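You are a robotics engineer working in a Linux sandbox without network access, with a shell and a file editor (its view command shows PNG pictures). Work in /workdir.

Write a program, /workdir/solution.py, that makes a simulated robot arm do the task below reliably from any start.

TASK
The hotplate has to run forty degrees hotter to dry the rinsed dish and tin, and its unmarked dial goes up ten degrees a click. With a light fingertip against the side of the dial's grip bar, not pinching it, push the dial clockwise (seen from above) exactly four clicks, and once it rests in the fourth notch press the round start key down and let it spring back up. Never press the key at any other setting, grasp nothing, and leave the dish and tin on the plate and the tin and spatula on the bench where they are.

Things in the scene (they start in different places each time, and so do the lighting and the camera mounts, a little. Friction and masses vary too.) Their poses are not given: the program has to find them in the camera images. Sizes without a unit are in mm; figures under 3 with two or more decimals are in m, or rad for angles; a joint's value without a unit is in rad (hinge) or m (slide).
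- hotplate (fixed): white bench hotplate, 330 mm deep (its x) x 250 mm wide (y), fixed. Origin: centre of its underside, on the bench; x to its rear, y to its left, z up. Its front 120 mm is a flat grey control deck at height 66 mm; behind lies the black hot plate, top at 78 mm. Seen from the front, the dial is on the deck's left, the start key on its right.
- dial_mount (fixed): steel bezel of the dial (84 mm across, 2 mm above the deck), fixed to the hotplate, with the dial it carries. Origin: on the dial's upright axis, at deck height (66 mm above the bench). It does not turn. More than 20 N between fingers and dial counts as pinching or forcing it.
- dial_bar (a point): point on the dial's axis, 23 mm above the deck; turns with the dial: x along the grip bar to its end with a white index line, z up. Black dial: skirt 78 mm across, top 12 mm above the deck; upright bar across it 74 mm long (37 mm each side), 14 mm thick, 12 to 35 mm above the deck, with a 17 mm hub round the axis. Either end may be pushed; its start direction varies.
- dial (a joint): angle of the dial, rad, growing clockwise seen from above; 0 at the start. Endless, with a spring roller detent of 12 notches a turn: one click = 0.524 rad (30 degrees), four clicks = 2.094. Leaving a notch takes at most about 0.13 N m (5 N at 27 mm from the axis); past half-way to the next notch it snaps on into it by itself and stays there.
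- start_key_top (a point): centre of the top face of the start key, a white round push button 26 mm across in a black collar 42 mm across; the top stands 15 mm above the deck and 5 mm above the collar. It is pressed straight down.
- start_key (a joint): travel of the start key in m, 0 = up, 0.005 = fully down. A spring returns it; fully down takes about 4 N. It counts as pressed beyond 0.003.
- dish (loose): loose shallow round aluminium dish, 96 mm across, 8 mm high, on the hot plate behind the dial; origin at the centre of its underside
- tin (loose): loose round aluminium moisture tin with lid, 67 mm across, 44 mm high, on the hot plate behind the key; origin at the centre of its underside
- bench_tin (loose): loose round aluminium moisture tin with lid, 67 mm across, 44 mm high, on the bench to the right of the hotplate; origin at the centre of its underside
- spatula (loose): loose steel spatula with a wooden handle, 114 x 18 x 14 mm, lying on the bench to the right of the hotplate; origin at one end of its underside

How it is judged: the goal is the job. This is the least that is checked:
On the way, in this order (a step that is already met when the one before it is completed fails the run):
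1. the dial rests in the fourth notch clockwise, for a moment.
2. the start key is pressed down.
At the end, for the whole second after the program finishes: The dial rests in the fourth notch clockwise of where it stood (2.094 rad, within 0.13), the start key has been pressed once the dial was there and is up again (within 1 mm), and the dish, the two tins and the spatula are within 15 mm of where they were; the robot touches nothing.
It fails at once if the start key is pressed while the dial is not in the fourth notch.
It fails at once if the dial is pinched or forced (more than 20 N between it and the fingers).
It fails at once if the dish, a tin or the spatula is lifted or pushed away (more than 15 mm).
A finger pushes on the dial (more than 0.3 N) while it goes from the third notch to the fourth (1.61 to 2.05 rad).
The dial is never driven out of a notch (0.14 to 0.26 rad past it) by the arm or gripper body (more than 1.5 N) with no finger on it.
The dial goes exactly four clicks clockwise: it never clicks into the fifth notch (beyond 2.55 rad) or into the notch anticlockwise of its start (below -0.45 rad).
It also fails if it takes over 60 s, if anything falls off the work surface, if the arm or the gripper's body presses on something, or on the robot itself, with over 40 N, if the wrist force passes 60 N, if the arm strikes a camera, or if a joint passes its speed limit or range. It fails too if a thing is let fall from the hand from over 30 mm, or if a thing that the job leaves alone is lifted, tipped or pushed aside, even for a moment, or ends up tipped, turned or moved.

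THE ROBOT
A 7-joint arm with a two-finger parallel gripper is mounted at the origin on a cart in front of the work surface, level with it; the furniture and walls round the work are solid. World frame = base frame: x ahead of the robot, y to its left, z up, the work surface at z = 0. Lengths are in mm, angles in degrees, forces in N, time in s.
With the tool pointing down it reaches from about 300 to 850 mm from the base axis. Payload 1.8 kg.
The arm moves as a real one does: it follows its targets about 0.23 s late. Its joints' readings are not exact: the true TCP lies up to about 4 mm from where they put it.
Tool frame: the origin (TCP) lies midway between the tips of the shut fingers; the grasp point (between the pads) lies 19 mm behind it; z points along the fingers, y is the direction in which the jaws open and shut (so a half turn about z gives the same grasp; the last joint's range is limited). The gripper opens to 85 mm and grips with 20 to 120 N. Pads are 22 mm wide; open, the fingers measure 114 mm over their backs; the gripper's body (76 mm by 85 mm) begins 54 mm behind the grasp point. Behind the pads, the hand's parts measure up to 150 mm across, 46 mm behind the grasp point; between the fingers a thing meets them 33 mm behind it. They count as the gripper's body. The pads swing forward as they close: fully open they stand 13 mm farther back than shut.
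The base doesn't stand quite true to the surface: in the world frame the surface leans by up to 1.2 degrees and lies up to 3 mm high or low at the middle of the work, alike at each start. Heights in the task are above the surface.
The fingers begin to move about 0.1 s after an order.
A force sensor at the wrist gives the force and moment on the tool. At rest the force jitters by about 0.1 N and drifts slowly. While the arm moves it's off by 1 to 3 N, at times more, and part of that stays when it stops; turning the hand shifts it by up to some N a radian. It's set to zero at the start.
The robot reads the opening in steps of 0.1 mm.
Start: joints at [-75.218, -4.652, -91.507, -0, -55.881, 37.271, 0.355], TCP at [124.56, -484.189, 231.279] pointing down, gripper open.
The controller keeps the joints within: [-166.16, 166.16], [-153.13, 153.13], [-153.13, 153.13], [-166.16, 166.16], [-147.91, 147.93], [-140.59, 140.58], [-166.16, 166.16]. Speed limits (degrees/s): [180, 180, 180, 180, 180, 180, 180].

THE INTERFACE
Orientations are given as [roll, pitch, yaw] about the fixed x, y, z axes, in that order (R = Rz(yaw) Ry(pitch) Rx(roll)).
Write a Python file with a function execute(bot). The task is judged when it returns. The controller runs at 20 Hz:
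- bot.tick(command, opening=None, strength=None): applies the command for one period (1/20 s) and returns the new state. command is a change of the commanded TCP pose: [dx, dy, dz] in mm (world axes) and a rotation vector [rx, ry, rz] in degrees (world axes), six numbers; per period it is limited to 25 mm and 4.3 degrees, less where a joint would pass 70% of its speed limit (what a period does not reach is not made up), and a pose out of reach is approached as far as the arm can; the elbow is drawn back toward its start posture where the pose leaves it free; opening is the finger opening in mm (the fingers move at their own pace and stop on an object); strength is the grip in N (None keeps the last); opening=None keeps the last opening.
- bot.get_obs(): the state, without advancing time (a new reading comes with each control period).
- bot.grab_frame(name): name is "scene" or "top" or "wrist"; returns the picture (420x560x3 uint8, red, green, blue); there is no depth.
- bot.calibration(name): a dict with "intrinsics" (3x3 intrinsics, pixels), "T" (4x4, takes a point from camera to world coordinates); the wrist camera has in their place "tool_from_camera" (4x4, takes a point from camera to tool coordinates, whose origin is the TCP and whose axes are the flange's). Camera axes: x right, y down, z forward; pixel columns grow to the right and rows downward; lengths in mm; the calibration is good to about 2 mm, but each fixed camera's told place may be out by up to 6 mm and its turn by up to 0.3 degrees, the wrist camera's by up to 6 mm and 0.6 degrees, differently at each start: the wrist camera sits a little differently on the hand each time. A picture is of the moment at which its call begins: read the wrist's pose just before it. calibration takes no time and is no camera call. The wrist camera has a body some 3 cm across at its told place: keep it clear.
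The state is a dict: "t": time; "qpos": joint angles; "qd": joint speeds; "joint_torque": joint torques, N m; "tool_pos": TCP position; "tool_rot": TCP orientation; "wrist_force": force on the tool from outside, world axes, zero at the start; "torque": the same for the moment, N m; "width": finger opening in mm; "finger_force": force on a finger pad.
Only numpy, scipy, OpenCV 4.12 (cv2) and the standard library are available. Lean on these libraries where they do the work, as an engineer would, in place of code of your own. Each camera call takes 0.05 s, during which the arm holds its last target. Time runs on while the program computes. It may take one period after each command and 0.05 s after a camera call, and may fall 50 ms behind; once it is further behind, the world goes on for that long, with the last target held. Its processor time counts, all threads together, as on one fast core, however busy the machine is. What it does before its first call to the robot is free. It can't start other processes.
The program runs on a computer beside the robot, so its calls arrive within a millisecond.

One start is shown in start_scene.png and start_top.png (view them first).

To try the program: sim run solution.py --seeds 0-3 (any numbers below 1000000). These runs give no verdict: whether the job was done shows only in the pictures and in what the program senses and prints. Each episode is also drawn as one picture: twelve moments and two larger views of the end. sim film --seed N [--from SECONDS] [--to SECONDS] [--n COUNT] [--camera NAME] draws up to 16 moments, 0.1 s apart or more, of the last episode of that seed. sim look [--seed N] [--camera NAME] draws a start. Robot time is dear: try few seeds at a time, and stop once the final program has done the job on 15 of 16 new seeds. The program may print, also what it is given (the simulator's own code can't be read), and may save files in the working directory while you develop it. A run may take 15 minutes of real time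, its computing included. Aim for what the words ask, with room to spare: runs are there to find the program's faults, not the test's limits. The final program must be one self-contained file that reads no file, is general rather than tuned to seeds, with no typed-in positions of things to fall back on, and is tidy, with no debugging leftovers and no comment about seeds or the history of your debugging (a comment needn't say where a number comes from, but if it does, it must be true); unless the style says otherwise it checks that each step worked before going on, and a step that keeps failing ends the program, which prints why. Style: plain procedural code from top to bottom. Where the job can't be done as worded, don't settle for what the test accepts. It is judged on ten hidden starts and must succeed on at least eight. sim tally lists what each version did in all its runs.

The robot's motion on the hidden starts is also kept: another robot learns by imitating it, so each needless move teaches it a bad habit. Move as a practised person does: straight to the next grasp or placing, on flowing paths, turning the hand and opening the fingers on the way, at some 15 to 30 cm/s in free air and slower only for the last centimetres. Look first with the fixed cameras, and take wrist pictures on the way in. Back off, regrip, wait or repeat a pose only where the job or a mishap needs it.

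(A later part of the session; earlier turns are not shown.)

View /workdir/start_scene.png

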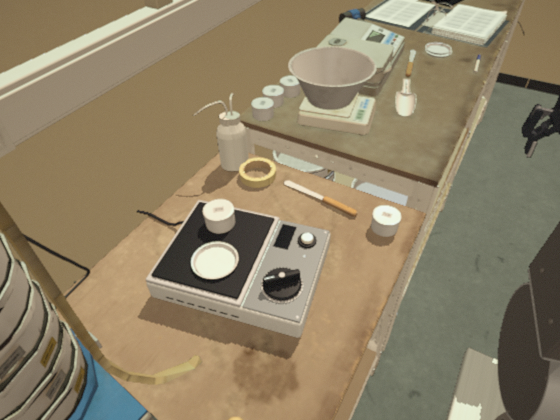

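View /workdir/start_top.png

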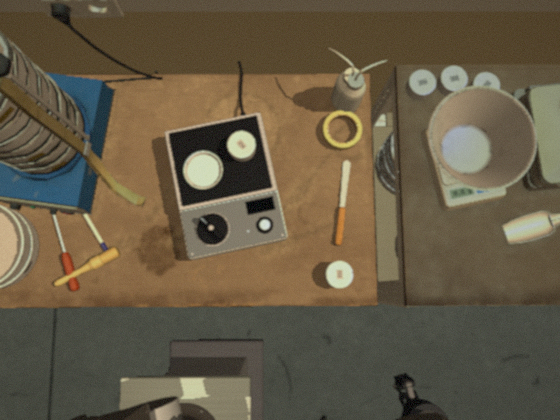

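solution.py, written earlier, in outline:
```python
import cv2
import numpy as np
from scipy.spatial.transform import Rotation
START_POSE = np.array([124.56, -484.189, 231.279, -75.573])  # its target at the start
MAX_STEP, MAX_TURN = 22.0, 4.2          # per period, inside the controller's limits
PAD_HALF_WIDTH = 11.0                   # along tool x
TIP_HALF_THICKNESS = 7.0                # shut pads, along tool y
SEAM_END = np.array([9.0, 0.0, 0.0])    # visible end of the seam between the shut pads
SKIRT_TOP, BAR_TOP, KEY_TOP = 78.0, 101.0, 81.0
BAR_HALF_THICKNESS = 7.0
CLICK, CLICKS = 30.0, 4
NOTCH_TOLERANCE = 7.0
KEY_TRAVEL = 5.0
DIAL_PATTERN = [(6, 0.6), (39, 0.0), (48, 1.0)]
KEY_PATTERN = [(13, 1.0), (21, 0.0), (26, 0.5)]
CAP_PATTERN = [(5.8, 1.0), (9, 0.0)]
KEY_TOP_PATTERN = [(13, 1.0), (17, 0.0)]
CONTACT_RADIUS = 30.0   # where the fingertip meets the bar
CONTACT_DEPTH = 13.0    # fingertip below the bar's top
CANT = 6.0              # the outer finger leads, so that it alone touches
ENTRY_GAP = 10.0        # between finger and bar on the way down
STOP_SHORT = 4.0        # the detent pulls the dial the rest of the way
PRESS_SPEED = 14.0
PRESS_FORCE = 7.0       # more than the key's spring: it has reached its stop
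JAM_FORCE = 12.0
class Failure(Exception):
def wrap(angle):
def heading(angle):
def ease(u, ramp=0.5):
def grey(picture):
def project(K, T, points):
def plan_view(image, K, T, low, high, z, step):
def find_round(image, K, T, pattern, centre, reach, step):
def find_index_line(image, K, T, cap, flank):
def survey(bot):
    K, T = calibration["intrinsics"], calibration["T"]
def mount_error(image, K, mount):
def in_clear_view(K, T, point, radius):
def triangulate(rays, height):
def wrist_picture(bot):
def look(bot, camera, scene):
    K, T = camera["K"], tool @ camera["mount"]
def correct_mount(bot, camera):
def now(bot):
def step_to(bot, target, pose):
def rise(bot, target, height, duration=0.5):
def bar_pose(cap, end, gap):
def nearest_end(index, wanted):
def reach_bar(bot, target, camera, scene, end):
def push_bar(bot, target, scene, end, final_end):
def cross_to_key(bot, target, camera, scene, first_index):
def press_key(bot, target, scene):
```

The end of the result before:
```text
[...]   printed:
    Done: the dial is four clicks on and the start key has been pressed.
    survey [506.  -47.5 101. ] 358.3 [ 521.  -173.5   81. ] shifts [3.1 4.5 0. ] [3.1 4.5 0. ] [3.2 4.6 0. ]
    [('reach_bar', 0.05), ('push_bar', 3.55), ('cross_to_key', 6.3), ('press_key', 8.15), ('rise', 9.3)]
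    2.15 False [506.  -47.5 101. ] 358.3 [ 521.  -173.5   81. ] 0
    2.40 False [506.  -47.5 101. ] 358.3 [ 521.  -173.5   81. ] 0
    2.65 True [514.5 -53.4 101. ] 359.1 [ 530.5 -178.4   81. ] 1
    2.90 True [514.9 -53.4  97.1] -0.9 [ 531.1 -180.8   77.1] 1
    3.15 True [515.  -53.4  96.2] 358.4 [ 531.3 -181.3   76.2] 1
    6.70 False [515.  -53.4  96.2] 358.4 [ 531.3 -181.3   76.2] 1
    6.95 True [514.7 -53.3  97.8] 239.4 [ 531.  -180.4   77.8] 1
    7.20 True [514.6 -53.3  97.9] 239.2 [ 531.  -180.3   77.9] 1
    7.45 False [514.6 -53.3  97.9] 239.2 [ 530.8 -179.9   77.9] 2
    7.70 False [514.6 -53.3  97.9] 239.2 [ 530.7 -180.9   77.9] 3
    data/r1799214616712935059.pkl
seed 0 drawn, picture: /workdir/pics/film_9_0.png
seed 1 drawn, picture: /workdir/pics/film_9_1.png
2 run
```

```bash
cd /workdir; cat > an.py <<'E'
from solution import *
import pickle,sys
np.set_printoptions(precision=1,suppress=True,linewidth=200)
rows=[]
for f in sys.argv[1:]:
    L=pickle.load(open(f,'rb'));cam=L['camera'];cap=L['scene']['cap'];K=cam['K']
    i0=[l[3] for l in L['looks'] if l[1]][2]
    ims=[]
    for n,o,im,st in L['pics']:
        if st not in('push_bar','cross_to_key'): continue
        ims.append(im)
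        tool=np.eye(4);tool[:3,:3]=Rotation.from_euler('xyz',o['tool_rot'],degrees=True).as_matrix();tool[:3,3]=o['tool_pos']
        T=tool@cam['mount'];g=np.log(grey(im)+5)
        c,s=find_round(g,K,T,CAP_PATTERN,cap,20.,.3);a,ct=find_index_line(g,K,T,c,3.5)
        corner=(tool@[11,-7,0,1])[:3]-c
        e=nearest_end(a,o['tool_rot'][2]+96)
        print('%.2f turned %.1f r %.1f gap %.1f z %.1f cant %.1f'%(o['t'],(i0-a+20)%360-20,corner@heading(e),corner@heading(e+90)-7,corner[2],e-90-o['tool_rot'][2]),o['wrist_force'],c,'%.2f %.2f'%(s,ct),project(K,T,c))
    t=dict(L['marks'])
    for p,o in L['ticks']:
        if o['t']>t['press_key']-.3: print('%.2f'%o['t'],p,o['tool_pos'],o['wrist_force'])
    rows+= [np.hstack([ims[i] for i in (2,8,-7,-5)])]
cv2.imwrite('m.png',np.vstack(rows)[...,::-1])
E
python3 an.py data/r*.pkl
```

View /workdir/m.png

View /workdir/pics/film_9_0.png

```text
4.05 turned 0.5 r 30.2 gap 9.8 z 0.7 cant 5.6 [ -1.7 -11.6  -0.4] [553.3 -59.9  97.6] 0.97 1.64 [288.1 221.1]
4.25 turned 0.5 r 30.0 gap 9.3 z -7.5 cant 5.5 [ -1.5 -12.1  -0. ] [553.3 -59.9  97.6] 0.98 1.66 [288.3 230.8]
4.45 turned 0.0 r 30.2 gap 5.3 z -11.2 cant 6.4 [ -1.4 -11.5  -0.6] [553.3 -60.2  97.6] 0.98 1.69 [289.2 245.1]
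4.65 turned -0.1 r 29.8 gap -0.1 z -12.1 cant 9.7 [ -1.6 -11.8  -0.5] [553.6 -60.2  97.6] 0.97 1.71 [287.9 256.8]
4.85 turned 3.7 r 29.5 gap -0.5 z -12.0 cant 12.8 [ -2.2 -17.3  -2.1] [553.6 -60.2  97.6] 0.98 1.69 [285.4 253.7]
5.05 turned 20.3 r 29.1 gap 0.5 z -12.0 cant 6.3 [ -3.9 -11.5  -0.6] [553.6 -60.2  97.6] 0.97 1.75 [287.7 260. ]
5.25 turned 30.6 r 28.6 gap -0.2 z -11.7 cant 7.1 [ -4.9 -15.1   0.3] [553.6 -60.5  97.6] 0.97 1.77 [286.  260.6]
5.45 turned 42.8 r 28.6 gap 0.2 z -11.7 cant 6.2 [ -6.2 -11.4  -0.3] [553.6 -60.5  97.6] 0.97 1.80 [286.2 260.8]
5.65 turned 60.9 r 27.7 gap 2.6 z -11.6 cant -0.4 [-6.9 -8.9  0.4] [553.6 -60.5  97.6] 0.94 1.83 [286.7 262.8]
5.85 turned 65.6 r 28.5 gap 0.4 z -11.6 cant 6.4 [ -7.6 -12.2   0.1] [553.6 -60.5  97.6] 0.93 1.80 [285.8 259.8]
6.05 turned 79.2 r 29.1 gap 0.0 z -11.6 cant 4.1 [-7.  -6.4 -0.1] [553.3 -60.8  97.6] 0.97 1.67 [288.8 263.7]
6.25 turned 90.5 r 30.1 gap 1.3 z -11.6 cant 4.1 [-7.9 -5.7  0.1] [553.3 -60.8  97.6] 0.99 1.53 [291.8 260. ]
6.45 turned 92.9 r 31.7 gap -0.2 z -12.5 cant 13.1 [-10.   -7.2   2.4] [553.3 -61.1  97.6] 0.99 1.61 [291.6 251.9]
6.65 turned 102.2 r 31.8 gap -0.4 z -12.7 cant 12.9 [-7.2 -4.3  0.9] [553.  -61.1  97.6] 0.99 1.71 [292.1 253. ]
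7.10 turned 120.0 r 29.6 gap 4.7 z -4.3 cant 1.4 [-6.2 -2.2 -0.5] [553.  -60.8  97.6] 0.99 1.73 [290.7 245.8]
7.35 turned 120.2 r 30.3 gap 5.9 z 18.3 cant 1.4 [-5.8 -2.5  0.5] [553.3 -60.8  97.6] 0.99 1.72 [290.8 220.5]
7.60 turned 120.0 r 30.1 gap 7.9 z 23.1 cant 1.5 [-6.  -1.5 -0.8] [553.3 -60.5  97.6] 0.99 1.72 [290.  211.7]
7.85 turned 120.3 r 3.7 gap 7.6 z 26.8 cant 1.1 [-5.3 -1.9  0.3] [553.3 -60.5  97.6] 0.95 1.69 [225.6 211.1]
8.10 turned 120.2 r -53.2 gap 11.7 z 27.6 cant 1.3 [-6.1 -2.7  0.5] [553.  -60.2  97.6] 0.97 1.48 [ 86.2 203.9]
8.30 [ 503.7 -179.2  103.2   -7.2] [ 506.8 -154.4  120.2] [-5.7 -2.8  0.1]
8.35 [ 503.4 -179.5   98.3   -7.2] [ 505.8 -161.6  118.1] [-7.4 -4.2  0.8]
8.40 [ 503.2 -179.6   94.1   -7.2] [ 505.8 -167.5  115.1] [-6.6 -3.5  0.6]
8.45 [ 503.1 -179.8   90.7   -7.2] [ 506.8 -171.9  112.2] [-7.1 -3.   0.3]
8.50 [ 503.  -179.8   88.1   -7.2] [ 507.6 -175.2  108.8] [-5.7 -2.9  0.4]
8.55 [ 503.  -179.9   86.2   -7.2] [ 507.  -176.9  104.2] [-5.6 -3.3 -0.3]
8.60 [ 502.9 -180.    85.5   -7.2] [ 505.2 -177.5   99. ] [-5.9 -3.3 -1. ]
8.65 [ 502.9 -180.    84.8   -7.2] [ 503.8 -177.9   94.6] [-6.5 -4.  -1.4]
8.70 [ 502.9 -180.    84.1   -7.2] [ 503.2 -178.3   91.4] [-6.4 -3.1 -0.4]
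8.75 [ 502.9 -180.    83.4   -7.2] [ 503.2 -178.6   89.3] [-5.6 -2.3 -0.4]
8.80 [ 502.9 -180.    82.7   -7.2] [ 503.4 -179.    87.8] [-5.8 -2.4 -0.5]
8.85 [ 502.9 -180.    82.    -7.2] [ 503.5 -179.3   86.7] [-6.5 -2.3 -0.6]
8.90 [ 502.9 -180.    81.3   -7.2] [ 503.5 -179.4   85.7] [-6.2 -2.8 -0.4]
8.95 [ 502.9 -180.    80.6   -7.2] [ 503.5 -179.5   84.7] [-7.  -2.9 -0.3]
9.00 [ 502.9 -180.    79.9   -7.2] [ 503.4 -179.6   83.8] [-6.3 -2.9  0.1]
9.05 [ 502.9 -180.    79.2   -7.2] [ 503.3 -179.7   82.9] [-6.6 -3.  -0.3]
9.10 [ 502.9 -180.    78.5   -7.2] [ 503.2 -179.7   82. ] [-6.5 -2.6 -0.2]
9.15 [ 502.9 -180.    77.8   -7.2] [ 503.2 -179.8   81.2] [-6.  -2.5 -0.1]
9.20 [ 502.9 -180.    77.1   -7.2] [ 503.1 -179.8   80.4] [-6.1 -2.9 -0.2]
9.25 [ 502.9 -180.    76.4   -7.2] [ 503.1 -179.8   79.7] [-6.2 -2.6  0. ]
9.30 [ 502.9 -180.    75.7   -7.2] [ 503.  -179.9   78.9] [-6.1 -2.7 -0.2]
9.35 [ 502.9 -180.    75.    -7.2] [ 503.1 -179.9   78.3] [-6.  -2.4  1. ]
9.40 [ 502.9 -180.    74.3   -7.2] [ 503.1 -179.9   77.8] [-6.7 -2.4  1.6]
9.45 [ 502.9 -180.    73.6   -7.2] [ 503.1 -179.9   77.1] [-6.6 -2.3  1.9]
9.50 [ 502.9 -180.    72.9   -7.2] [ 503.1 -179.9   76.4] [-6.7 -2.3  2. ]
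9.55 [ 502.9 -180.    72.2   -7.2] [ 503.1 -179.9   75.7] [-6.5 -2.3  2.4]
9.60 [ 502.9 -180.    71.5   -7.2] [ 503.1 -179.9   75. ] [-6.4 -2.6  3.5]
9.65 [ 502.9 -180.    70.8   -7.2] [ 503.1 -180.    74.3] [-6.6 -2.8  3.5]
9.70 [ 502.9 -180.    70.1   -7.2] [ 503.1 -180.    73.6] [-7.1 -2.5  7.6]
9.75 [ 502.9 -180.    73.6   -7.2] [ 503.1 -180.    73.6] [-8.  -2.   7.3]
9.80 [ 502.9 -180.    74.2   -7.2] [ 503.2 -180.    73.5] [-8.5 -1.6 11.4]
9.85 [ 502.9 -180.    75.8   -7.2] [ 503.2 -180.    73.5] [-8.1 -1.7 11.8]
9.90 [ 502.9 -180.    78.6   -7.2] [ 503.2 -180.    73.5] [-8.5 -1.7 11.5]
9.95 [ 502.9 -180.    82.5   -7.2] [ 503.2 -180.    73.6] [-8.3 -1.7 11.2]
10.00 [ 502.9 -180.    87.5   -7.2] [ 503.2 -180.    73.5] [-8.3 -1.9 11.2]
10.05 [ 502.9 -180.    93.6   -7.2] [ 503.1 -180.    73.6] [-7.5 -1.9  8.5]
10.10 [ 502.9 -180.    99.7   -7.2] [ 503.1 -179.9   74. ] [-4.9 -3.1  2.9]
10.15 [ 502.9 -180.   104.7   -7.2] [ 503.  -179.9   76.2] [-3.5 -2.4  0.3]
10.20 [ 502.9 -180.   108.6   -7.2] [ 501.2 -179.3   80.8] [-6.7 -1.8 -1.2]
10.25 [ 502.9 -180.   111.4   -7.2] [ 499.6 -178.7   86.3] [-8.3 -1.9 -0.5]
10.30 [ 502.9 -180.   113.1   -7.2] [ 500.6 -179.1   92.5] [-6.2 -3.   0.2]
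10.35 [ 502.9 -180.   113.6   -7.2] [ 502.4 -179.7   98.7] [-6.  -3.6 -0.4]
10.40 [ 502.9 -180.   113.6   -7.2] [ 503.5 -180.1  103.8] [-6.3 -2.1  0.6]
10.45 [ 502.9 -180.   113.6   -7.2] [ 503.7 -180.2  107.3] [-6.2 -2.  -0.1]
10.50 [ 502.9 -180.   113.6   -7.2] [ 503.5 -180.1  109.4] [-6.  -2.7  0.5]
10.55 [ 502.9 -180.   113.6   -7.2] [ 503.1 -179.9  110.6] [-6.  -2.6  0.2]
3.60 turned -0.3 r 30.3 gap 10.4 z 1.1 cant 6.1 [-3.3  6.9 -1.3] [515.  -52.9  97.9] 0.95 1.36 [270.6 214.6]
3.80 turned -0.3 r 30.2 gap 10.1 z -10.0 cant 6.3 [-2.9  7.1 -0.1] [515.  -52.9  97.9] 0.95 1.39 [269.7 226.4]
4.00 turned -0.4 r 29.8 gap 7.5 z -13.2 cant 6.6 [-3.5  7.  -0.4] [515.  -52.9  97.9] 0.94 1.39 [268.9 237.1]
4.20 turned -0.3 r 30.5 gap 1.9 z -15.4 cant 8.8 [-3.2  6.5  0.1] [515.  -52.9  97.9] 0.94 1.40 [271.1 252.6]
4.40 turned 2.5 r 30.5 gap 0.2 z -16.5 cant 11.9 [-4.4  2.8  4.5] [515.  -52.9  97.9] 0.94 1.42 [269.9 254.6]
4.60 turned 16.3 r 29.4 gap 0.8 z -17.0 cant 7.7 [-2.5  5.9  1. ] [515.  -52.9  97.9] 0.95 1.42 [269.1 260.2]
4.80 turned 29.8 r 27.8 gap 0.6 z -16.8 cant 5.1 [-1.4  6.9  0.4] [515.  -53.2  97.9] 0.96 1.45 [265.8 264.2]
5.00 turned 39.9 r 28.1 gap 0.2 z -16.8 cant 6.3 [-2.   4.   0.9] [515.  -53.5  97.9] 0.96 1.44 [266.1 263.9]
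5.20 turned 59.4 r 27.3 gap 3.2 z -16.8 cant -1.8 [-0.3  6.4  0.1] [514.7 -53.5  97.9] 0.97 1.55 [267.5 266.1]
5.40 turned 60.3 r 29.3 gap 0.1 z -16.9 cant 8.7 [-1.4  1.6  1.4] [514.7 -53.5  97.9] 0.96 1.48 [268.6 260.3]
5.60 turned 68.9 r 30.2 gap 0.3 z -18.0 cant 11.5 [-0.7  4.1  1.1] [514.7 -53.5  97.9] 0.96 1.47 [269.3 256.8]
5.80 turned 88.9 r 29.1 gap 3.8 z -18.2 cant 2.9 [ 1.6  4.7 -0.4] [514.4 -53.8  97.9] 0.97 1.46 [270.4 259.9]
6.00 turned 90.1 r 30.0 gap 0.1 z -18.4 cant 13.1 [-1.9  2.4  2.8] [514.4 -53.8  97.9] 0.97 1.48 [267.5 255.8]
6.20 turned 98.4 r 29.9 gap -0.3 z -18.4 cant 14.7 [-1.5  5.5  3.3] [514.1 -53.8  97.9] 0.97 1.49 [266.4 254.9]
6.65 turned 119.3 r 29.3 gap 2.3 z -12.4 cant 2.3 [ 2.2  2.2 -0.8] [514.1 -53.8  97.9] 0.97 1.51 [271.9 257.1]
6.90 turned 119.0 r 30.3 gap 3.6 z 11.0 cant 2.9 [ 1.5  2.6 -0.3] [514.1 -53.5  97.9] 0.98 1.48 [274.9 227.4]
7.15 turned 118.9 r 30.2 gap 4.9 z 19.0 cant 2.8 [ 1.4  4.3 -0.2] [514.1 -53.5  97.9] 0.98 1.48 [274.7 217.1]
7.40 turned 119.7 r 7.7 gap -11.9 z 22.3 cant 2.0 [0.9 2.  0.1] [514.4 -53.8  97.9] 0.88 1.70 [222.1 255.8]
7.65 turned 101.1 r -50.3 gap -37.1 z 21.6 cant 20.7 [0.8 1.6 0.5] [514.1 -54.4  97.9] 0.89 0.25 [124.8 342.4]
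7.90 [ 530.7 -180.7   97.1  -33.6] [ 527.9 -162.2  113.8] [1.5 1.9 0.8]
7.95 [ 530.7 -180.8   93.4  -33.6] [ 528.7 -168.3  110.6] [2.9 1.9 1.1]
8.00 [ 530.7 -180.8   90.3  -33.6] [ 528.3 -171.9  106.6] [1.2 2.6 0.6]
8.05 [ 530.7 -180.9   88.   -33.6] [ 527.9 -174.3  102.4] [ 0.3  3.4 -1. ]
8.10 [ 530.7 -180.9   86.3  -33.6] [ 528.8 -176.4   99.1] [ 0.8  2.7 -0.1]
8.15 [ 530.7 -180.9   85.2  -33.6] [ 530.7 -178.1   96.9] [ 2.  2. -0.]
8.20 [ 530.7 -180.9   84.5  -33.6] [ 532.3 -179.3   95.2] [ 1.9  3.4 -0.4]
8.25 [ 530.7 -180.9   83.8  -33.6] [ 533.2 -180.1   93.5] [1.2 2.7 0.1]
8.30 [ 530.7 -180.9   83.1  -33.6] [ 533.1 -180.4   91.5] [1.2 3.  0.7]
8.35 [ 530.7 -180.9   82.4  -33.6] [ 532.5 -180.4   89.3] [ 1.1  2.7 -0.1]
8.40 [ 530.7 -180.9   81.7  -33.6] [ 531.8 -180.4   87.4] [1.8 2.7 0.2]
8.45 [ 530.7 -180.9   81.   -33.6] [ 531.5 -180.4   86. ] [ 1.9  2.8 -0.4]
8.50 [ 530.7 -180.9   80.3  -33.6] [ 531.5 -180.6   84.9] [ 1.8  2.7 -0. ]
8.55 [ 530.7 -180.9   79.6  -33.6] [ 531.4 -180.6   83.9] [1.4 3.  0.2]
8.60 [ 530.7 -180.9   78.9  -33.6] [ 531.3 -180.7   82.9] [ 1.3  3.2 -0.2]
8.65 [ 530.7 -180.9   78.2  -33.6] [ 531.2 -180.7   82. ] [ 1.4  2.8 -0. ]
8.70 [ 530.7 -180.9   77.5  -33.6] [ 531.1 -180.8   81.2] [ 1.5  2.6 -0.2]
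8.75 [ 530.7 -180.9   76.8  -33.6] [ 531.  -180.8   80.3] [1.8 2.7 0.1]
8.80 [ 530.7 -180.9   76.1  -33.6] [ 530.9 -180.8   79.5] [ 1.6  2.6 -0.1]
8.85 [ 530.7 -180.9   75.4  -33.6] [ 530.9 -180.8   78.8] [1.6 2.6 1.2]
8.90 [ 530.7 -180.9   74.7  -33.6] [ 530.9 -180.8   78.3] [1.1 2.8 1.5]
8.95 [ 530.7 -180.9   74.   -33.6] [ 530.9 -180.8   77.6] [1.  2.9 1.7]
9.00 [ 530.7 -180.9   73.3  -33.6] [ 530.9 -180.9   76.9] [1.1 2.8 2.1]
9.05 [ 530.7 -180.9   72.6  -33.6] [ 531.  -180.9   76.2] [1.5 2.9 2.4]
9.10 [ 530.7 -180.9   71.9  -33.6] [ 531.  -180.9   75.5] [1.1 2.7 2.9]
9.15 [ 530.7 -180.9   71.2  -33.6] [ 531.  -180.9   74.8] [1.2 2.9 3.8]
9.20 [ 530.7 -180.9   70.5  -33.6] [ 531.  -180.9   74.1] [1.2 3.1 4.2]
9.25 [ 530.7 -180.9   69.8  -33.6] [ 531.  -180.9   73.9] [0.3 3.9 7.7]
9.30 [ 530.7 -180.9   73.9  -33.6] [ 531.  -180.9   73.8] [-0.4  3.8 12.9]
9.35 [ 530.7 -180.9   74.5  -33.6] [ 531.  -180.9   73.8] [-0.9  4.1 13.2]
9.40 [ 530.7 -180.9   76.2  -33.6] [ 531.  -180.9   73.8] [-1.   4.  12.5]
9.45 [ 530.7 -180.9   78.9  -33.6] [ 531.  -180.9   73.8] [-1.   4.1 13.1]
9.50 [ 530.7 -180.9   82.8  -33.6] [ 531.  -180.9   73.8] [-0.9  4.1 13.1]
9.55 [ 530.7 -180.9   87.8  -33.6] [ 531.  -180.9   73.8] [-0.8  4.1 13. ]
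9.60 [ 530.7 -180.9   93.9  -33.6] [ 531.  -180.9   73.9] [0.1 3.9 9.7]
9.65 [ 530.7 -180.9  100.1  -33.6] [ 530.9 -180.9   74.2] [2.8 2.1 3.1]
9.70 [ 530.7 -180.9  105.1  -33.6] [ 530.8 -180.9   76.3] [4.4 2.  1.7]
9.75 [ 530.7 -180.9  108.9  -33.6] [ 529.1 -180.3   80.7] [1.6 2.7 0.4]
9.80 [ 530.7 -180.9  111.7  -33.6] [ 527.3 -179.6   86.2] [0.8 2.3 1. ]
9.85 [ 530.7 -180.9  113.4  -33.6] [ 528.3 -180.    92.5] [1.4 2.4 0.4]
9.90 [ 530.7 -180.9  113.9  -33.6] [ 530.1 -180.6   98.7] [1.6 2.3 0.3]
9.95 [ 530.7 -180.9  113.9  -33.6] [ 531.3 -181.   103.9] [1.9 2.5 0.1]
10.00 [ 530.7 -180.9  113.9  -33.6] [ 531.5 -181.1  107.5] [2.2 2.9 0.4]
10.05 [ 530.7 -180.9  113.9  -33.6] [ 531.3 -181.   109.7] [2.4 2.9 1. ]
10.10 [ 530.7 -180.9  113.9  -33.6] [ 530.9 -180.9  110.9] [2.1 2.7 0. ]
10.15 [ 530.7 -180.9  113.9  -33.6] [ 530.6 -180.8  111.5] [1.8 2.6 0.5]
```

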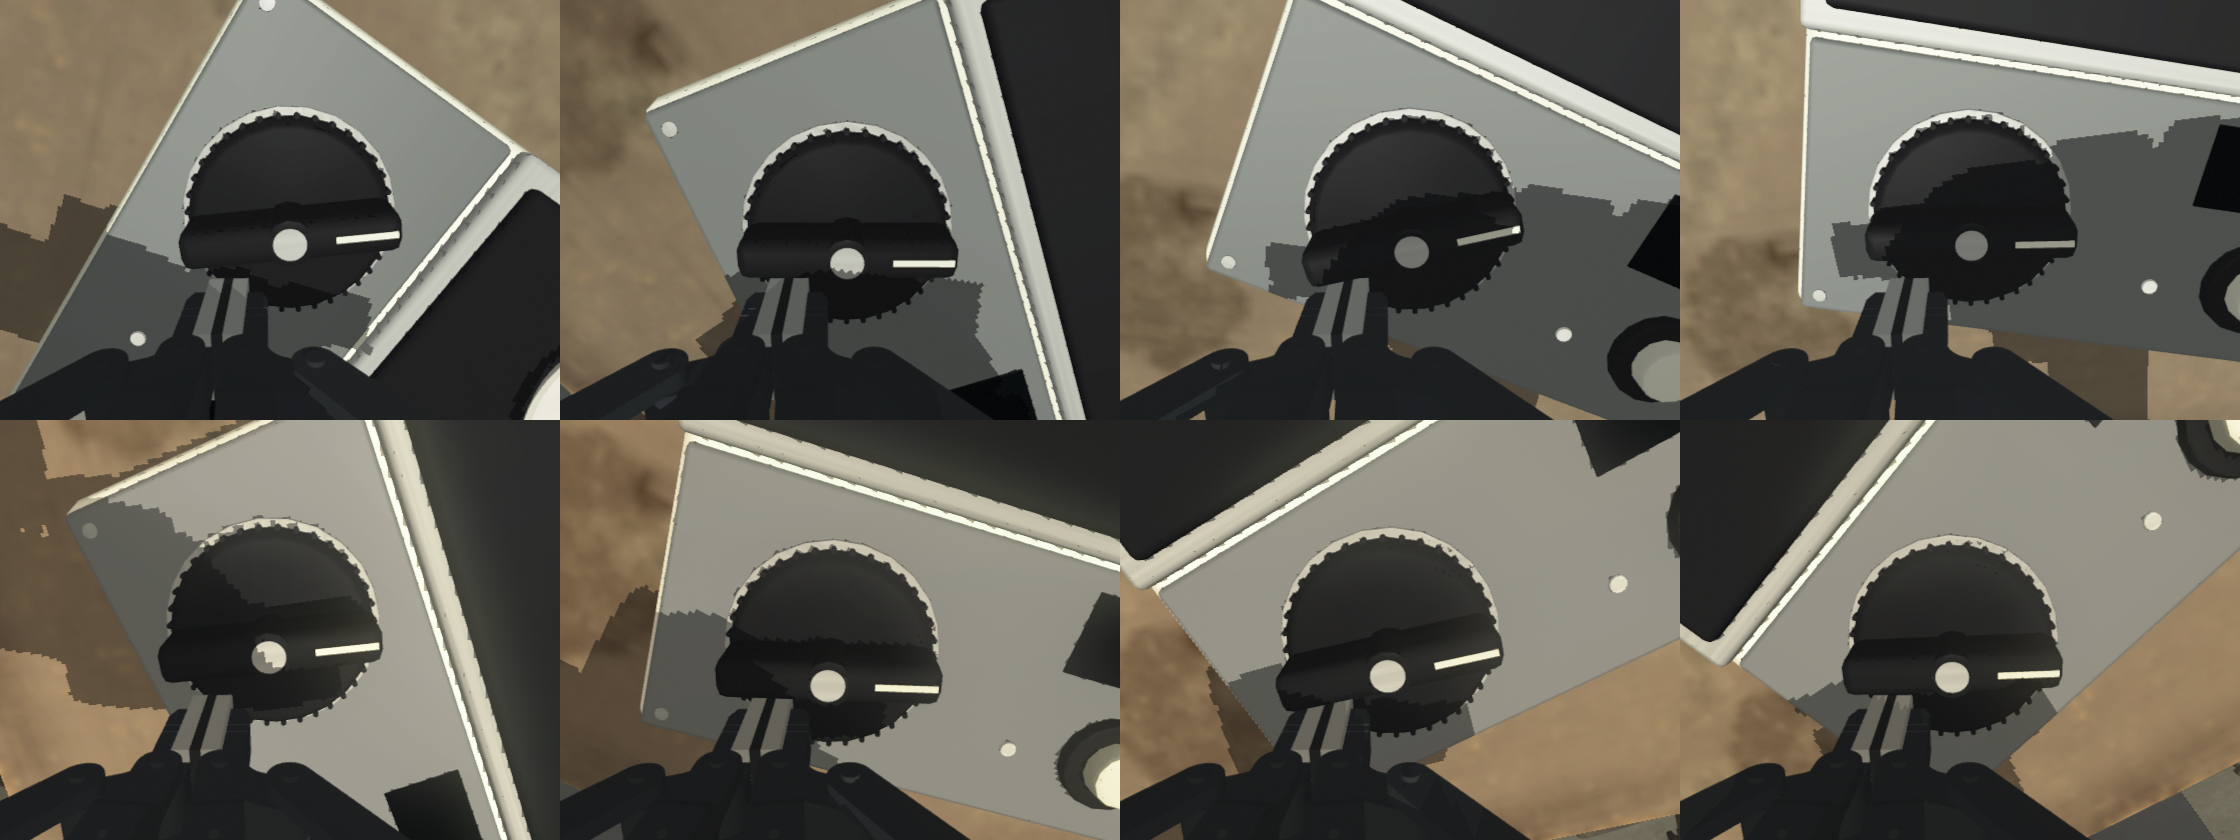

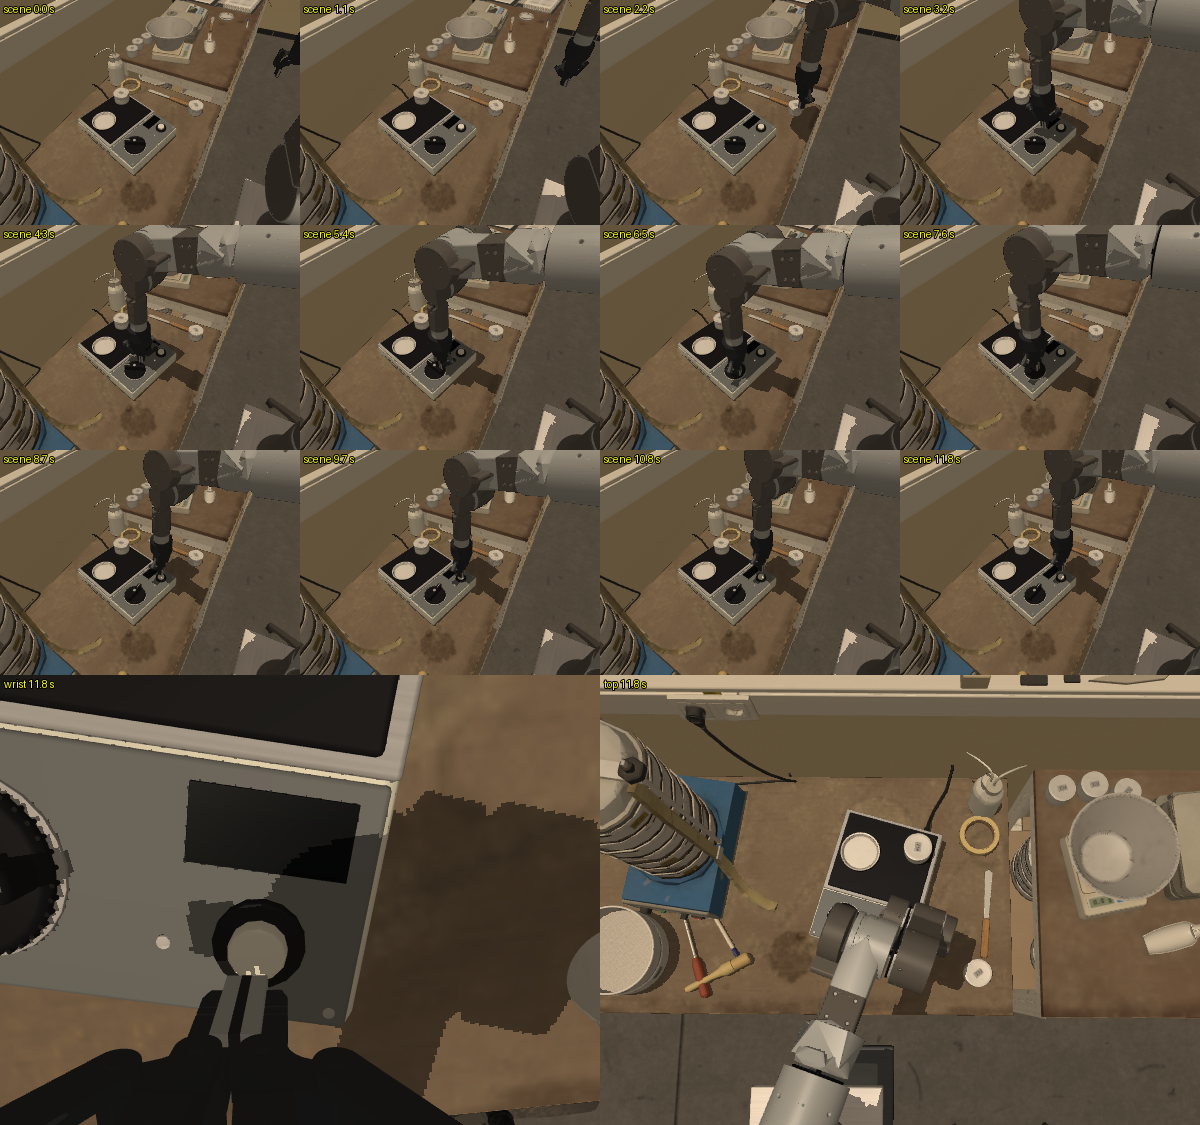

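```bash
cd /workdir; cat > an2.py <<'E'
from solution import *
import pickle,sys
np.set_printoptions(precision=1,suppress=True,linewidth=200)
for f in sys.argv[1:]:
    L=pickle.load(open(f,'rb'));cap=L['scene']['cap'];t=dict(L['marks'])
    i0=[l[3] for l in L['looks'] if l[1] and l[0]<t['push_bar']][-1]
    e0=None
    for p,o in L['ticks']:
        if t['push_bar']-.6<o['t']<t['cross_to_key']+1.2:
            c=Rotation.from_euler('xyz',o['tool_rot'],degrees=True).apply([11,-7,0])+o['tool_pos']-cap
            r=np.hypot(*c[:2]);a=np.degrees(np.arctan2(c[1],c[0])-np.arcsin(min(1,7/r)))
            if e0 is None:e0=nearest_end(i0,p[3]+96)
            print('%.2f'%o['t'],p,o['tool_pos']-p[:3],'adv %.1f r %.1f z %.1f'%((e0-a+90)%360-90,r,c[2]),o['wrist_force'],o['tool_rot'])
E
python3 an2.py data/r1799214616712935059.pkl
```

```text
2.95 [489.  -81.  135.2  83. ] [-10.4  -0.    2.2] adv -13.4 r 44.1 z 39.6 [-4.1  7.1  0.1] [-179.8   -0.1   81.2]
3.00 [489.5 -81.2 132.6  83.1] [-8.2  0.6  4.7] adv -13.6 r 41.6 z 39.5 [-3.9  7.  -0.1] [-179.8   -0.1   81.7]
3.05 [489.8 -81.4 129.6  83.1] [-5.9  0.8  7.6] adv -14.4 r 39.4 z 39.3 [-3.2  6.5 -0.2] [-179.9   -0.1   82.2]
3.10 [489.9 -81.5 126.1  83.1] [-4.1  0.8 10.2] adv -15.3 r 37.7 z 38.5 [-3.2  7.1  0.2] [180.   -0.1  82.4]
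3.20 [490.  -81.4 117.3  82.9] [-3.3  0.4 15.1] adv -16.2 r 37.1 z 34.5 [-2.6  7.1 -0.6] [-179.8   -0.    82.8]
3.25 [490.  -81.4 111.8  82.7] [-2.9  0.3 18.6] adv -16.5 r 36.8 z 32.5 [-3.6  7.7 -0.9] [-179.7   -0.    82.9]
3.30 [490.  -81.4 105.8  82.6] [-0.4 -0.1 23. ] adv -18.2 r 34.7 z 30.9 [-3.9  7.4 -0.1] [180.   -0.   82.9]
3.35 [490.  -81.4 100.5  82.5] [ 2.9 -0.8 26.1] adv -21.0 r 32.2 z 28.7 [-3.4  6.3  0.7] [179.6   0.   82.9]
3.40 [490.  -81.4  95.9  82.5] [ 3.8 -0.9 26.3] adv -21.9 r 31.5 z 24.2 [-2.4  6.4  1.1] [179.5   0.   82.9]
3.45 [490.  -81.4  92.   82.4] [ 2.5 -0.6 23.9] adv -20.5 r 32.4 z 18.0 [-3.3  7.4  0.9] [179.7   0.   82.8]
3.50 [490.  -81.4  88.9  82.4] [ 0.9 -0.3 20.6] adv -19.1 r 33.7 z 11.5 [-4.1  7.4 -0.7] [179.9   0.   82.7]
3.55 [490.  -81.4  86.4  82.4] [ 0.  -0.1 17.3] adv -18.4 r 34.3 z 5.8 [-3.7  7.6 -1. ] [-179.9   -0.    82.6]
3.60 [490.  -81.2  85.2  82.4] [-0.1 -0.2 13.8] adv -18.2 r 34.4 z 1.1 [-3.3  6.9 -1.3] [-179.9   -0.    82.6]
3.70 [490.  -80.3  84.   82.4] [-0.2 -1.   7.9] adv -18.0 r 34.4 z -6.0 [-3.4  6.8 -1. ] [-179.9   -0.    82.5]
3.75 [490.1 -79.5  83.7  82.4] [-0.3 -1.8  5.9] adv -17.8 r 34.4 z -8.3 [-2.5  7.3 -0.4] [-179.9   -0.    82.5]
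3.80 [490.1 -78.4  83.5  82.4] [-0.2 -2.7  4.4] adv -17.6 r 34.2 z -10.0 [-2.9  7.1 -0.1] [-180.     0.    82.4]
3.90 [489.9 -75.4  83.3  81.8] [ 0.3 -4.7  2.5] adv -16.2 r 33.4 z -12.0 [-3.7  7.2 -0. ] [180.    0.   82.4]
3.95 [489.7 -73.8  83.3  81.1] [ 0.6 -5.7  1.9] adv -15.1 r 33.1 z -12.7 [-3.7  6.8 -0.6] [180.    0.   82.4]
4.00 [489.5 -72.2  83.3  80.1] [ 0.9 -6.3  1.4] adv -13.6 r 32.7 z -13.2 [-3.5  7.  -0.4] [180.    0.   82.2]
4.10 [488.7 -69.5  83.3  77.2] [ 1.3 -6.2  0.4] adv -8.3 r 31.7 z -14.2 [-3.4  7.3 -0.2] [-180.     0.    81.5]
4.15 [488.3 -68.3  83.3  75.4] [ 1.4 -6.2 -0.2] adv -5.8 r 31.5 z -14.8 [-3.   6.9  0.3] [-179.9    0.    80.9]
4.20 [487.7 -67.2  83.3  73.3] [ 1.6 -6.  -0.8] adv -3.2 r 31.2 z -15.4 [-3.2  6.5  0.1] [-179.9    0.    79.9]
4.30 [486.8 -65.2  83.3  69.1] [ 1.8 -6.2 -1.8] adv 0.7 r 31.0 z -16.5 [-3.1  4.1  3.1] [-179.9    0.1   77.4]
4.35 [486.1 -63.3  83.3  65.3] [ 2.3 -7.9 -1.7] adv 1.2 r 30.9 z -16.4 [-3.6  2.1  2.7] [-179.9    0.2   75.9]
4.40 [485.6 -61.8  83.3  62.4] [ 2.1 -8.5 -1.8] adv 3.0 r 30.9 z -16.5 [-4.4  2.8  4.5] [-179.9    0.2   73.9]
4.50 [485.1 -59.7  83.2  58.2] [ 1.4 -7.3 -2. ] adv 9.8 r 30.8 z -16.6 [-4.4  5.6  2.8] [-179.8    0.2   69.3]
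4.55 [484.7 -57.5  83.2  54. ] [ 1.6 -8.1 -2.2] adv 12.8 r 30.5 z -16.8 [-2.7  6.1  1.8] [-179.8    0.2   67. ]
4.60 [484.5 -55.9  83.2  51. ] [ 1.7 -8.3 -2.4] adv 15.8 r 30.1 z -17.0 [-2.5  5.9  1. ] [-179.9    0.2   64.4]
4.70 [484.5 -53.6  83.2  46.8] [ 2.6 -7.3 -2.1] adv 23.7 r 28.4 z -16.8 [-0.8  6.4 -0.7] [179.9   0.1  58.8]
4.75 [484.5 -51.4  83.2  42.6] [ 2.3 -8.2 -2. ] adv 26.4 r 28.4 z -16.7 [-1.1  7.3  0.6] [179.9   0.1  56.3]
4.80 [484.6 -49.8  83.2  39.6] [ 1.8 -8.4 -2.1] adv 29.1 r 28.5 z -16.8 [-1.4  6.9  0.4] [179.9   0.1  53.5]
4.90 [485.  -47.6  83.2  35.4] [ 0.6 -8.7 -2.1] adv 32.7 r 28.5 z -16.8 [-2.2  2.2  0.4] [179.9   0.2  47.6]
4.95 [485.5 -45.4  83.2  31.2] [ 0.3 -9.  -2.1] adv 36.6 r 28.5 z -16.8 [-2.1  3.1 -0.3] [179.9   0.1  44.9]
5.00 [486.  -43.9  83.2  28.2] [-0.1 -8.9 -2.1] adv 39.9 r 28.5 z -16.8 [-2.   4.   0.9] [179.9   0.1  42.1]
5.10 [486.8 -41.8  83.2  24. ] [-0.3 -7.3 -2.1] adv 47.5 r 28.6 z -16.8 [ 0.   7.2 -0.2] [179.9   0.1  36.2]
5.15 [487.7 -39.7  83.2  19.8] [-1.1 -7.8 -2.1] adv 50.3 r 28.8 z -16.8 [-0.1  6.2  0.4] [179.9   0.1  33.6]
5.20 [488.4 -38.3  83.2  16.8] [-1.7 -7.9 -2.1] adv 52.7 r 28.9 z -16.8 [-0.3  6.4  0.1] [179.9   0.1  30.8]
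5.30 [489.6 -36.4  83.2  12.6] [-2.6 -6.6 -2.1] adv 58.0 r 29.6 z -16.8 [0.  5.8 0.4] [179.9   0.   24.9]
5.35 [490.9 -34.6  83.2   8.4] [-3.9 -7.4 -2.1] adv 59.5 r 29.8 z -16.8 [-0.3  3.   0.2] [179.9   0.1  22.2]
5.40 [491.9 -33.3  83.2   5.4] [-5.3 -7.9 -2.2] adv 60.1 r 29.9 z -16.9 [-1.4  1.6  1.4] [179.8   0.1  19.3]
5.50 [493.5 -31.7  83.2   1.2] [-6.6 -6.7 -2.9] adv 63.9 r 30.6 z -17.6 [-1.4  1.9  2.6] [179.9   0.2  13.4]
5.55 [495.1 -30.2  83.2  -3. ] [-7.8 -6.8 -3.2] adv 66.2 r 30.9 z -17.9 [-0.1  2.9  2.4] [179.9   0.2  10.7]
5.60 [496.3 -29.2  83.2  -6. ] [-8.5 -6.7 -3.3] adv 68.4 r 30.9 z -18.0 [-0.7  4.1  1.1] [179.9   0.3   7.9]
5.70 [498.2 -27.9  83.2 -10.2] [-8.4 -5.1 -3.5] adv 74.4 r 31.1 z -18.2 [-0.1  4.2 -0.1] [179.9   0.3   2. ]
5.75 [500.1 -26.7  83.2 -14.4] [-8.9 -5.1 -3.5] adv 77.8 r 30.9 z -18.2 [ 1.4  6.5 -0.5] [179.9   0.2  -0.6]
5.80 [501.5 -26.   83.2 -17.5] [-8.9 -5.  -3.5] adv 81.2 r 30.6 z -18.2 [ 1.6  4.7 -0.4] [179.9   0.2  -3.5]
5.90 [503.5 -25.1  83.2 -21.7] [-8.3 -3.9 -3.5] adv 87.5 r 30.4 z -18.2 [ 0.9  4.9 -0.3] [179.9   0.1  -9.4]
5.95 [505.3 -24.4  83.2 -25.2] [-9.6 -3.8 -3.5] adv 89.0 r 30.4 z -18.2 [-0.7  3.9 -0. ] [179.8   0.2 -12. ]
6.00 [506.4 -24.1  83.2 -27.3] [-10.6  -3.5  -3.6] adv 89.5 r 30.4 z -18.4 [-1.9  2.4  2.8] [179.8   0.4 -14.8]
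6.10 [508.  -23.6  83.2 -30.5] [-11.8  -2.6  -3.7] adv 90.9 r 30.3 z -18.5 [-3.6  3.5  5.2] [179.6   0.7 -20.3]
6.15 [508.7 -23.5  83.2 -31.7] [-11.   -2.1  -3.6] adv 93.9 r 30.3 z -18.4 [-2.1  4.4  4.1] [179.6   0.6 -22.6]
6.20 [509.1 -23.4  83.2 -32.6] [-9.3 -1.5 -3.6] adv 98.2 r 30.2 z -18.4 [-1.5  5.5  3.3] [179.7   0.5 -24.7]
6.30 [509.6 -23.3  83.2 -33.6] [-6.  -1.1 -3.7] adv 105.8 r 29.9 z -18.4 [ 1.7  3.6 -0.4] [179.8   0.2 -28.4]
6.35 [509.6 -23.2  83.8 -33.6] [-4.7 -1.2 -4.3] adv 108.3 r 29.6 z -18.4 [ 1.3  2.7 -0.5] [179.8   0.1 -29.7]
6.40 [509.3 -23.1  85.6 -33.6] [-3.8 -1.2 -6. ] adv 109.7 r 29.6 z -18.3 [1.6 3.5 0.4] [179.8   0.1 -30.8]
6.45 [509.  -22.9  88.5 -33.6] [-3.2 -1.3 -8.8] adv 110.2 r 29.6 z -18.3 [ 2.   2.8 -0.5] [179.8   0.1 -31.7]
6.50 [508.5 -22.6  92.5 -33.6] [ -2.8  -1.5 -12.3] adv 110.1 r 29.6 z -17.8 [ 1.6  2.3 -0.8] [179.8   0.2 -32.3]
6.55 [507.9 -22.2  97.7 -33.6] [ -1.4  -1.8 -16.2] adv 111.5 r 29.7 z -16.4 [1.3 3.5 0.2] [179.8   0.1 -32.7]
6.60 [507.2 -21.7 103.8 -33.6] [  0.5  -2.2 -20.5] adv 113.7 r 29.9 z -14.6 [ 1.8  2.8 -0.6] [179.8   0.1 -33. ]
6.65 [506.6 -21.3 109.  -33.6] [  1.6  -2.5 -23.4] adv 114.3 r 30.1 z -12.4 [ 2.2  2.2 -0.8] [179.8   0.  -33.2]
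6.75 [505.7 -20.7 115.9 -33.6] [  1.3  -2.4 -21.3] adv 111.9 r 30.5 z -3.3 [1.6 2.6 0.1] [179.8   0.1 -33.4]
6.80 [505.5 -20.6 117.7 -33.6] [  2.4  -2.2 -17.7] adv 113.2 r 30.9 z 2.1 [ 1.4  3.3 -1.1] [179.9  -0.1 -33.4]
6.85 [505.5 -20.5 118.2 -33.6] [  2.5  -1.9 -13.6] adv 113.0 r 31.3 z 6.8 [ 1.7  3.1 -0.5] [179.9  -0.1 -33.5]
6.90 [505.5 -20.5 118.2 -33.6] [ 1.9 -1.3 -9.4] adv 111.6 r 31.8 z 11.0 [ 1.5  2.6 -0.3] [180.   -0.1 -33.5]
7.00 [506.  -24.1 118.2 -33.6] [ 1.   2.9 -3.7] adv 110.6 r 32.3 z 16.7 [1.6 2.5 0.3] [-180.    -0.2  -33.5]
7.05 [506.7 -28.5 118.2 -33.6] [-0.1  7.5 -2.4] adv 109.8 r 32.4 z 18.0 [ 2.   2.6 -0.2] [-180.    -0.1  -33.5]
7.10 [507.7 -34.7 118.2 -33.6] [-1.5 13.7 -1.7] adv 109.1 r 32.3 z 18.6 [1.2 2.6 0.1] [-180.    -0.1  -33.5]
7.15 [509.  -42.7 118.2 -33.6] [-2.9 21.4 -1.3] adv 109.1 r 32.2 z 19.0 [ 1.4  4.3 -0.2] [-180.     0.   -33.4]
7.25 [512.4 -63.9 118.2 -33.6] [-5.1 35.8  0.9] adv 117.2 r 25.6 z 21.2 [ 1.2  2.4 -0.3] [-179.9   -0.1  -33.3]
7.30 [514.5 -77.2 118.2 -33.6] [-6.  44.5  2.1] adv 126.2 r 21.6 z 22.5 [ 1.6  2.5 -0.1] [-179.9   -0.2  -33.3]
7.35 [516.9 -92.2 118.2 -33.6] [-7.7 53.   2.4] adv 143.4 r 15.8 z 22.8 [0.1 4.  0.8] [-179.9   -0.1  -33.2]
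7.40 [ 519.6 -108.6  118.2  -33.6] [-10.   59.    1.9] adv 208.3 r 8.7 z 22.3 [0.9 2.  0.1] [180.    0.1 -33.3]
```

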